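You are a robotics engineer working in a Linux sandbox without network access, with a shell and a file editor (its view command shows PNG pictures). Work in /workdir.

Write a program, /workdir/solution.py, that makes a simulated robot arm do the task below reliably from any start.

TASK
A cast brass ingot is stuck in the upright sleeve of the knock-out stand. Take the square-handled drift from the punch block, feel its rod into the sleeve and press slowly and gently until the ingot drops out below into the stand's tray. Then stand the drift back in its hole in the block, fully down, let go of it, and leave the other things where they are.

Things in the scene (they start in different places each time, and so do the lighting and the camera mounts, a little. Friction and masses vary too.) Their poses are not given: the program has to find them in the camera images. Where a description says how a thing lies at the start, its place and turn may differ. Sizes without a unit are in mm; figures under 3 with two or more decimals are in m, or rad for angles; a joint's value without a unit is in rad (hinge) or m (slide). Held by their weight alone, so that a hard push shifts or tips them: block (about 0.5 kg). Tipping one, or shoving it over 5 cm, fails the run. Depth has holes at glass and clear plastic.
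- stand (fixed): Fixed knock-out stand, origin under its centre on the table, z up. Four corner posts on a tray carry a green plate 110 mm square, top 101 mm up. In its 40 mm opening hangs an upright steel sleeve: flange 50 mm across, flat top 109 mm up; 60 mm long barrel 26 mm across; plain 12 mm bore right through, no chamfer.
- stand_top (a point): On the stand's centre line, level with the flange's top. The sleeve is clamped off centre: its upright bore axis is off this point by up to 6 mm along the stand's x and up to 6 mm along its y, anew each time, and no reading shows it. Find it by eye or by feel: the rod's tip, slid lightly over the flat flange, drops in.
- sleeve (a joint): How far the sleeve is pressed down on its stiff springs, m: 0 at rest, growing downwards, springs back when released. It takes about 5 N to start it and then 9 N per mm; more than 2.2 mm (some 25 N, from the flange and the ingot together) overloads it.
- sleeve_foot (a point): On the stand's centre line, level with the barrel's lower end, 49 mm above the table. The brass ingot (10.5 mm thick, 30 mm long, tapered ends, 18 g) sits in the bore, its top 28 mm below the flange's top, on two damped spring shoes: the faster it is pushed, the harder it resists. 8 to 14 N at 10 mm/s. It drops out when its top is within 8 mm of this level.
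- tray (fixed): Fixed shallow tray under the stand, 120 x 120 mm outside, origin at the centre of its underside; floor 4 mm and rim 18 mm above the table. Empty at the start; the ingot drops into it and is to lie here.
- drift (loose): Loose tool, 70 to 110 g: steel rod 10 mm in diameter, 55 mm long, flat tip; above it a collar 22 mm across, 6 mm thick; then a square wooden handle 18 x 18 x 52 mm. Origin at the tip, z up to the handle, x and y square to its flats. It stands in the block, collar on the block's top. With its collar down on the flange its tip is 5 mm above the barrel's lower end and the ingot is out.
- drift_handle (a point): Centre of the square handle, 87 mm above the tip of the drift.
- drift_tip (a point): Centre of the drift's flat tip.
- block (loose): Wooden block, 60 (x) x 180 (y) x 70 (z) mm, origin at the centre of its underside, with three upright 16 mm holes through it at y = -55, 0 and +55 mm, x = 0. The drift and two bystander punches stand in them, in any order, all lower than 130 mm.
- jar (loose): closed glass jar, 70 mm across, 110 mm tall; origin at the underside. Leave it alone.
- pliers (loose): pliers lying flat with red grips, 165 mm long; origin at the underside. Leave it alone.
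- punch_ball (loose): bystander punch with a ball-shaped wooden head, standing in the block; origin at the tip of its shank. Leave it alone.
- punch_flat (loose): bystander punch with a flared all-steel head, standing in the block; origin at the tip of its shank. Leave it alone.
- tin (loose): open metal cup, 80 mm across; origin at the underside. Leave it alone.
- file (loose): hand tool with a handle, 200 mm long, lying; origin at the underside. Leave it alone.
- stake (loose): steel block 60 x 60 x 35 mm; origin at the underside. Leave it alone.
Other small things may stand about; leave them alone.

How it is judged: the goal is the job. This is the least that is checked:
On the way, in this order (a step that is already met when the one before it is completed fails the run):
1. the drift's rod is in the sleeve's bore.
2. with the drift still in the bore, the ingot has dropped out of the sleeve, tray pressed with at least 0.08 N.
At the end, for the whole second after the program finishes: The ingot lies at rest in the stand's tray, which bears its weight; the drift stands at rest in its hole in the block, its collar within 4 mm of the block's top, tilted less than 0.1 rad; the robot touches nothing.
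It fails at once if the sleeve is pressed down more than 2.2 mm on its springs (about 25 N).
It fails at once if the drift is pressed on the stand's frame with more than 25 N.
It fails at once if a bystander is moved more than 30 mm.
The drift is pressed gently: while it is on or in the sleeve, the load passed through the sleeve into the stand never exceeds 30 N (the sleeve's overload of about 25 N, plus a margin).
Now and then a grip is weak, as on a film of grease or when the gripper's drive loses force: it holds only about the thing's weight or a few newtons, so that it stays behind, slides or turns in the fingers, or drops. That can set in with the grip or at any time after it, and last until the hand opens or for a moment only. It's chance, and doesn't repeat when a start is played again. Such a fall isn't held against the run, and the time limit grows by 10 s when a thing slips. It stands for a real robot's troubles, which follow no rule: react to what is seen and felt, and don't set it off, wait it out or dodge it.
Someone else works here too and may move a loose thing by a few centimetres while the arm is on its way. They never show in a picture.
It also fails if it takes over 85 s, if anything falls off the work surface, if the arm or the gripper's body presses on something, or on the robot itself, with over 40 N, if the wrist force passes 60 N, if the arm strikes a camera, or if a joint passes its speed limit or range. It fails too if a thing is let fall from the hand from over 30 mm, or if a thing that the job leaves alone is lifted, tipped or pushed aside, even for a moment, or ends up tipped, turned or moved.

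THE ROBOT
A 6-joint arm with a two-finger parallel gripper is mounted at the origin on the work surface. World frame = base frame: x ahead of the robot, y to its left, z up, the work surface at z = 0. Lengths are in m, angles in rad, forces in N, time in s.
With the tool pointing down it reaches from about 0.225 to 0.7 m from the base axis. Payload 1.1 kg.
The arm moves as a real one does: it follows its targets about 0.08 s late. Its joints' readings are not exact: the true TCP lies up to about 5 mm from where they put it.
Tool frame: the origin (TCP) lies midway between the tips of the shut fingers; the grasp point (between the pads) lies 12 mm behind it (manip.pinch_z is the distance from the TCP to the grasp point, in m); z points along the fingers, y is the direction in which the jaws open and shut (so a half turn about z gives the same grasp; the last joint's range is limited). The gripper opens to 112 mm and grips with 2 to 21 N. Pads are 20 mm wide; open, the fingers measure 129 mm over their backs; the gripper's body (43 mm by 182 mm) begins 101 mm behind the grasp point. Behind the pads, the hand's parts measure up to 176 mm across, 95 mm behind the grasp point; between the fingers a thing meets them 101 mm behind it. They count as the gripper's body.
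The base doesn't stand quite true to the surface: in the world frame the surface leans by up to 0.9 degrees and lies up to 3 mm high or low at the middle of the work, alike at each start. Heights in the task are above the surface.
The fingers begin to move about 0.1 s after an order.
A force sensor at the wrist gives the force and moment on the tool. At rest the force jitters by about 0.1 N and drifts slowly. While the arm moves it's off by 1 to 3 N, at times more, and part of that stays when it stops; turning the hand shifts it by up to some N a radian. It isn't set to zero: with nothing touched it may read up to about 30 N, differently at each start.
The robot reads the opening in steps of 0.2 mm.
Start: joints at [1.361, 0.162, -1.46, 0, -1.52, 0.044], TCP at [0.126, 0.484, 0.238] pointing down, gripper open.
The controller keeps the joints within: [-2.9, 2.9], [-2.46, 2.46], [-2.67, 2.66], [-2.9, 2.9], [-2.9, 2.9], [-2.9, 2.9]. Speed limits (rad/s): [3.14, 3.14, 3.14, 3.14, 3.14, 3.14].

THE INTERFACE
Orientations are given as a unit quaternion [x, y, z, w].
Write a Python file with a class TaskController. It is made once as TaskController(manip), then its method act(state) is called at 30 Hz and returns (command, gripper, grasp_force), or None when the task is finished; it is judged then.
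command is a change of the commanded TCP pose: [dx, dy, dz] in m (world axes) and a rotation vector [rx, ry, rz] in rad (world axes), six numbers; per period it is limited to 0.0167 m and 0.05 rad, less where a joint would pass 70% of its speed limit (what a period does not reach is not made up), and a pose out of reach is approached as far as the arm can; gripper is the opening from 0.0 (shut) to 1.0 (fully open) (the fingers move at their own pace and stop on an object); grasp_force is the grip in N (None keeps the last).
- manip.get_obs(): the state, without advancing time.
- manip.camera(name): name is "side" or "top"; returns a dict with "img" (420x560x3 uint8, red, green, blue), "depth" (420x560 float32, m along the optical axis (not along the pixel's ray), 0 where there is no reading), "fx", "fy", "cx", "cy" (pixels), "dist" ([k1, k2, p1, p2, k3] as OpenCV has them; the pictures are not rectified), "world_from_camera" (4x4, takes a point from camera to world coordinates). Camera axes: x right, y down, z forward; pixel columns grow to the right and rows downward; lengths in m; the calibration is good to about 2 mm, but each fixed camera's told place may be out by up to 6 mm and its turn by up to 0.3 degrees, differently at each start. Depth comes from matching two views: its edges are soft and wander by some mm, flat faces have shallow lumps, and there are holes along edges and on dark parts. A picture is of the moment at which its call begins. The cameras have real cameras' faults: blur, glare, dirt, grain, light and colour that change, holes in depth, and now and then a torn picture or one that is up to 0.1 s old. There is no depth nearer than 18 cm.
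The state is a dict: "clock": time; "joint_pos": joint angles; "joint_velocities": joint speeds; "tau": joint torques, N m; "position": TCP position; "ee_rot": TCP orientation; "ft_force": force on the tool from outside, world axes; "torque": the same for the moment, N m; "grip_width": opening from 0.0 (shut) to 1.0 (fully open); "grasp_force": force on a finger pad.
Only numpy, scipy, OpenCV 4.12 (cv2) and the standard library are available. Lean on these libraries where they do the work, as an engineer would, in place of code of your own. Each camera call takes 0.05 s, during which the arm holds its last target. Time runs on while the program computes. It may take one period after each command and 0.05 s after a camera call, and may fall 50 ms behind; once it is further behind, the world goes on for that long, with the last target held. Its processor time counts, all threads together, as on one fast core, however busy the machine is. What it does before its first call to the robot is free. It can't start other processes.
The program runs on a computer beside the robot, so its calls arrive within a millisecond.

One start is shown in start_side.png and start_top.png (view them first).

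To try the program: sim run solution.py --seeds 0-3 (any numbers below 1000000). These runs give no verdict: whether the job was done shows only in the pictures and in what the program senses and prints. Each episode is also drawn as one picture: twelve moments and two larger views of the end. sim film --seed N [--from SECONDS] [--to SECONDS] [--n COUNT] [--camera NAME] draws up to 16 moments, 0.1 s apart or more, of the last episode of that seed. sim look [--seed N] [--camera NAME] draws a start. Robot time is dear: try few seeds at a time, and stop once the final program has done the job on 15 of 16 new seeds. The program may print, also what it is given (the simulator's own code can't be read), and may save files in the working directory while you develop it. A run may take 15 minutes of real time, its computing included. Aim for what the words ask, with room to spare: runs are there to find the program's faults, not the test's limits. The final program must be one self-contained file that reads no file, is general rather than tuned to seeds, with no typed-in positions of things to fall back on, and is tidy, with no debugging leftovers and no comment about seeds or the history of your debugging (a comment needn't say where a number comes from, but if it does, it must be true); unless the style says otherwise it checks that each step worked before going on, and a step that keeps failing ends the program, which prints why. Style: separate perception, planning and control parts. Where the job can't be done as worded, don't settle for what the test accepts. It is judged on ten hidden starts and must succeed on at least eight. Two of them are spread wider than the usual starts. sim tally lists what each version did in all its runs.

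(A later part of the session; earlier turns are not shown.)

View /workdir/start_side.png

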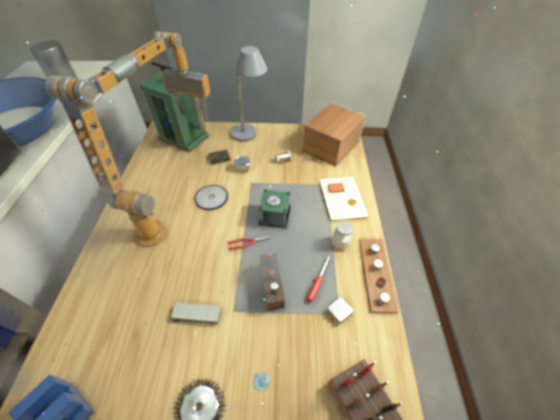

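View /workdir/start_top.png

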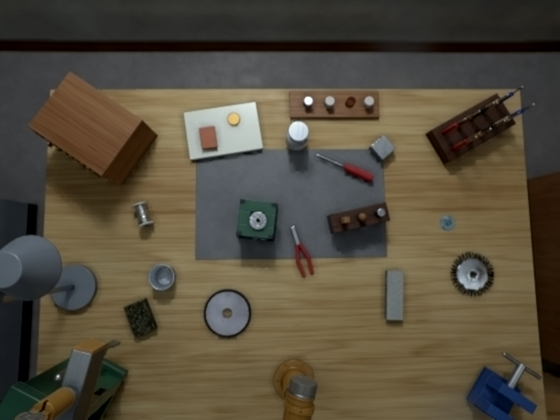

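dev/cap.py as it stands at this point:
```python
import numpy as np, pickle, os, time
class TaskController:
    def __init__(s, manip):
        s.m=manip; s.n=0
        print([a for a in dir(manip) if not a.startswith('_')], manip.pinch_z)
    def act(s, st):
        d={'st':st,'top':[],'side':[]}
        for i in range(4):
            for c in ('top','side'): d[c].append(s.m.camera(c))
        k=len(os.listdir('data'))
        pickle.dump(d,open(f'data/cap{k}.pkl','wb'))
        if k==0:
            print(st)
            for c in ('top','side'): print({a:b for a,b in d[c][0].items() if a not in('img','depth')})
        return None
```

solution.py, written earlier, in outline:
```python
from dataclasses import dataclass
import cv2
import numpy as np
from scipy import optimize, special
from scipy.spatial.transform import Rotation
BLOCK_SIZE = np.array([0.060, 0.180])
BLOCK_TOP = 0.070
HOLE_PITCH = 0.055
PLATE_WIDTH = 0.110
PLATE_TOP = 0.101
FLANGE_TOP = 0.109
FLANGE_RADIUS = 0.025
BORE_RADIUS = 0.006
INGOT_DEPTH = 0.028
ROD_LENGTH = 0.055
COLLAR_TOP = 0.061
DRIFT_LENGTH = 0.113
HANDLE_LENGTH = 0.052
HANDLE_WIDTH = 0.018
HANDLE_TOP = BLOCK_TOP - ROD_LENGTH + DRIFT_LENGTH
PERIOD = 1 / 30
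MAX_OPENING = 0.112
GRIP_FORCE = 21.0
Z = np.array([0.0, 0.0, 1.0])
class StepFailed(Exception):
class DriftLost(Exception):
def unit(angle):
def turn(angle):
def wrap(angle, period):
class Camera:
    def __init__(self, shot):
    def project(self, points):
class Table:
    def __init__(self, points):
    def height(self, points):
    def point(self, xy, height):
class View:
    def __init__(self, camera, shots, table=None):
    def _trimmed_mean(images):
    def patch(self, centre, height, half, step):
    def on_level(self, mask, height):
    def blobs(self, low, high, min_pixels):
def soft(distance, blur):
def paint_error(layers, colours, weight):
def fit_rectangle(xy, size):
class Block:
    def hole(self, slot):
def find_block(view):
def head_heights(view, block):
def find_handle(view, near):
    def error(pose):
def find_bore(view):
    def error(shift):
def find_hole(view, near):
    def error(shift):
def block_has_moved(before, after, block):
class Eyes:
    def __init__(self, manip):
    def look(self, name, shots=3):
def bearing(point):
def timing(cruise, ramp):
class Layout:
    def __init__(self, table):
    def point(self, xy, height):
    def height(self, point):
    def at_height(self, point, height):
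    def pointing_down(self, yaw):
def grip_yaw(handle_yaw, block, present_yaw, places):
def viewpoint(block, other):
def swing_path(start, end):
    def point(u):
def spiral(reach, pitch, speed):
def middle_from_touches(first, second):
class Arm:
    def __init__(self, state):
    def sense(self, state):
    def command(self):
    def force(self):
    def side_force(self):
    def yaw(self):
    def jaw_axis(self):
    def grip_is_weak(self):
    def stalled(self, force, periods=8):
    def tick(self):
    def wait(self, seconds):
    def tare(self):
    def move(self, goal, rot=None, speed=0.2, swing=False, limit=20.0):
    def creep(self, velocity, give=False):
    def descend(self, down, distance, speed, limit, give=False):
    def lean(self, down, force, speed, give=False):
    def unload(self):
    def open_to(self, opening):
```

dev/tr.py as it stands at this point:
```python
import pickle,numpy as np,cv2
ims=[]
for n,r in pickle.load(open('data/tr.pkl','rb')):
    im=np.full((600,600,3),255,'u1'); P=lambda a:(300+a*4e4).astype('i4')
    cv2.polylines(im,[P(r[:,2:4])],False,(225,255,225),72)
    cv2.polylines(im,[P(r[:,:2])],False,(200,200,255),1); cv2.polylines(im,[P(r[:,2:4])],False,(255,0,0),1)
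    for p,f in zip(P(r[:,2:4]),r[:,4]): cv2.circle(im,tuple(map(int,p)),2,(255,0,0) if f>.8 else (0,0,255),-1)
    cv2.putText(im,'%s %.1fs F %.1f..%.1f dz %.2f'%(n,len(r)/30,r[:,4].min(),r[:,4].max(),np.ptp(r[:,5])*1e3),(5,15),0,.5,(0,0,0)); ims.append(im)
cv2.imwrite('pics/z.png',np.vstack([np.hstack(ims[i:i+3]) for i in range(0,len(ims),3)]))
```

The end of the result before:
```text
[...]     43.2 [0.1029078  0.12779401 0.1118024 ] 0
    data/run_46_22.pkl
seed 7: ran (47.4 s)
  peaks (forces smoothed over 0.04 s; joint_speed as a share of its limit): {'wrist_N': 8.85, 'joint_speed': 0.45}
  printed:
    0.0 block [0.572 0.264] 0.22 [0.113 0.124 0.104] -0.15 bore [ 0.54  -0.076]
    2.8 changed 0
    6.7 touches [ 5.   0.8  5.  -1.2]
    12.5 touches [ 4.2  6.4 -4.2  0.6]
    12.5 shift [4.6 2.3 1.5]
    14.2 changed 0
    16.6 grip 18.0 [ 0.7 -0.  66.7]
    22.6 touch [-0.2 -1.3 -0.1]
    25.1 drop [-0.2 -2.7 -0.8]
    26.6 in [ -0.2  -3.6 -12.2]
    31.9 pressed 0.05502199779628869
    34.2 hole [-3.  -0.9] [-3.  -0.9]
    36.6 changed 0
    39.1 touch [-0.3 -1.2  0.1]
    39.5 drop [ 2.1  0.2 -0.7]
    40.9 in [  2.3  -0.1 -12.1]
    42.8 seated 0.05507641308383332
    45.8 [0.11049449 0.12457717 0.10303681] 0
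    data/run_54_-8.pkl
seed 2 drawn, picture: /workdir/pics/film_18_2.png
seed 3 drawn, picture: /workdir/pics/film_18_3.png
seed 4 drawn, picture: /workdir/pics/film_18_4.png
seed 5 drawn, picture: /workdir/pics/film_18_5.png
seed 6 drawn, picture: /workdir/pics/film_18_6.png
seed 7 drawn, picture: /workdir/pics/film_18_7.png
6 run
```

```bash
cd /workdir; cat > dev/cap.py <<'E'
import numpy as np, pickle
class TaskController:
    def __init__(s, manip): s.m=manip
    def act(s, st):
        d={'top':[s.m.camera('top') for i in range(4)]}
        pickle.dump(d,open('data/many_%d.pkl'%int(abs(d['top'][0]['world_from_camera'][:3,3]).sum()*1e7),'wb'))
E
sim run dev/cap.py --seeds 100-131 | tail -1; cat > dev/v6.py <<'E'
import sys,pickle,glob; sys.path.insert(0,'.')
from solution import *
ims=[]
for f in sorted(glob.glob('data/many_*')):
    d=pickle.load(open(f,'rb')); v=View(Camera(d['top'][0]),d['top']); b=find_block(v); bo=find_bore(v)
    if b is None or bo is None: print(f,'FAIL',b,bo); continue
    hh=head_heights(v,b); s=np.argmax(hh)-1; c,y=find_handle(v,b.hole(s))
    print(b.centre.round(2),round(b.yaw,2),np.sort(hh).round(3),((c-b.hole(s))*1e3).round(1),round(wrap(y-b.yaw,np.pi/2),2),bo.round(2))
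    def show(c,h,half,poly):
        a,_=v.patch(c,h,half,half/55); a=np.clip(a/np.percentile(a,99)*255,0,255).astype('u1')[:110,:110,::-1].copy()
        for p in poly:
            q=(p-c)/half*55+55; cv2.circle(a,(int(q[1]*16),int(q[0]*16)),16,(0,0,255),-1,shift=4)
        return a
    sq=np.array([[1,1],[1,-1],[-1,-1],[-1,1]]); ang=np.linspace(0,6.28,9)
    ims.append(np.hstack([show(c,.128,.022,c+sq*.009@turn(y).T),show(bo,.109,.035,list(bo+.027*unit(ang).T)+[bo])]))
while len(ims)%8: ims.append(ims[0]*0)
cv2.imwrite('pics/z.png',np.vstack([np.hstack(ims[i:i+8]) for i in range(0,len(ims),8)]))
E
python3 dev/v6.py
cat > dev/tray.py <<'E'
import sys,pickle,glob; sys.path.insert(0,'.')
from solution import *
cols=[]
for f in sys.argv[1:]:
    log,p=pickle.load(open(f,'rb')); top=[c for t,n,c in p if n=='top']; side=[c for t,n,c in p if n=='side']
    v=View(Camera(top[0]),top[:4]); bo=find_bore(v); cam=Camera(side[0]); u,w=cam.project(v.table.point(bo[None],.02))[0].astype(int); r=[]
    for sh in(side[:3],side[-6:-3]):
        a=np.mean([c['img'] for c in sh],0)[w-22:w+22,u-22:u+22,::-1]; a=(np.clip(a/np.percentile(a,70),0,1)**.7*255).astype('u1'); r.append(cv2.resize(a,None,fx=5,fy=5,interpolation=2))
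    cols.append(np.vstack(r))
while len(cols)%8: cols.append(cols[0]*0)
cv2.imwrite('pics/tray.png',np.vstack([np.hstack(cols[i:i+8]) for i in range(0,len(cols),8)]))
E
python3 dev/tray.py $(ls data/run_* | grep -v 52_23)
```

View /workdir/pics/z.png

View /workdir/pics/tray.png

```text
32 run
[0.52 0.13] -0.05 [0.103 0.112 0.125] [ 0.9 -2.9] 0.17 [ 0.46 -0.27]
[ 0.49 -0.18] 0.05 [0.102 0.112 0.126] [ 1.1 -1.2] 0.23 [0.55 0.12]
[ 0.56 -0.22] -0.16 [0.104 0.112 0.124] [-0.9 -2.7] -0.05 [0.57 0.15]
[0.48 0.06] -0.08 [0.104 0.113 0.124] [ 1.1 -0.8] 0.18 [ 0.41 -0.23]
[ 0.48 -0.27] 0.01 [0.103 0.11  0.126] [-0.8 -4.2] -0.08 [0.51 0.14]
[0.62 0.19] -0.18 [0.104 0.111 0.124] [ 1.3 -1.5] -0.27 [ 0.63 -0.14]
[ 0.52 -0.23] 0.31 [0.103 0.11  0.125] [ 3.  -2.5] 0.06 [0.53 0.14]
[0.43 0.27] 0.09 [0.103 0.111 0.124] [-0.7 -0.9] -0.18 [ 0.48 -0.08]
[ 0.59 -0.25] -0.04 [0.104 0.112 0.125] [ 1.5 -2.6] 0.04 [0.61 0.04]
[ 0.47 -0.15] -0.28 [0.104 0.11  0.126] [-0.9 -0.6] 0.3 [0.49 0.27]
[ 0.61 -0.2 ] 0.24 [0.104 0.113 0.124] [3.1 0.5] 0.14 [0.6  0.14]
[ 0.52 -0.3 ] 0.24 [0.103 0.113 0.125] [ 2.3 -5.1] 0.05 [0.59 0.08]
[ 0.49 -0.2 ] 0.02 [0.104 0.11  0.125] [ 1.8 -2.8] 0.04 [0.44 0.15]
[0.6  0.06] 0.02 [0.104 0.109 0.122] [0.6 0.2] -0.1 [ 0.64 -0.25]
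[0.49 0.23] 0.06 [0.104 0.112 0.126] [-1.6 -0.7] -0.15 [ 0.49 -0.09]
[ 0.5  -0.18] -0.06 [0.103 0.112 0.122] [ 0.  -0.1] 0.4 [0.55 0.16]
[0.51 0.27] 0.12 [0.102 0.11  0.125] [2.4 0.3] -0.11 [ 0.44 -0.03]
[0.52 0.03] -0.01 [0.107 0.111 0.125] [ 4.1 -2.7] -0.16 [ 0.52 -0.26]
[ 0.47 -0.19] 0.22 [0.105 0.113 0.124] [ 0.7 -3.1] 0.12 [0.54 0.13]
[ 0.54 -0.1 ] -0.19 [0.103 0.109 0.124] [ 0.9 -0.4] -0.08 [0.5  0.15]
[0.58 0.18] 0.24 [0.104 0.113 0.126] [ 1.7 -0. ] 0.03 [ 0.55 -0.25]
[ 0.54 -0.25] -0.26 [0.101 0.112 0.125] [ 1.3 -3.9] -0.1 [0.54 0.05]
[0.63 0.11] 0.02 [0.103 0.111 0.124] [1.8 0.2] 0.19 [ 0.64 -0.3 ]
[ 0.56 -0.18] 0.25 [0.104 0.112 0.124] [3.7 0.1] -0.07 [0.54 0.24]
[ 0.63 -0.17] 0.02 [0.105 0.11  0.124] [ 1.2 -3.6] -0.22 [0.6 0.2]
[ 0.44 -0.07] 0.19 [0.103 0.111 0.124] [ 0.7 -2.6] 0.31 [0.42 0.23]
[0.47 0.08] -0.13 [0.104 0.114 0.125] [ 1.5 -0.7] -0.16 [ 0.43 -0.19]
[ 0.49 -0.15] -0.06 [0.103 0.111 0.126] [ 1. -1.] -0.18 [0.52 0.18]
[ 0.58 -0.06] -0.08 [0.106 0.114 0.125] [1.2 0.1] 0.24 [0.61 0.23]
[0.53 0.16] -0.09 [0.102 0.113 0.124] [ 0.4 -0.2] 0.13 [ 0.57 -0.13]
[ 0.57 -0.2 ] 0.26 [0.102 0.112 0.124] [ 1.3 -0.4] 0.47 [0.51 0.14]
[0.58 0.22] 0.22 [0.104 0.111 0.124] [ 3.3 -0.2] -0.17 [ 0.54 -0.1 ]
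```

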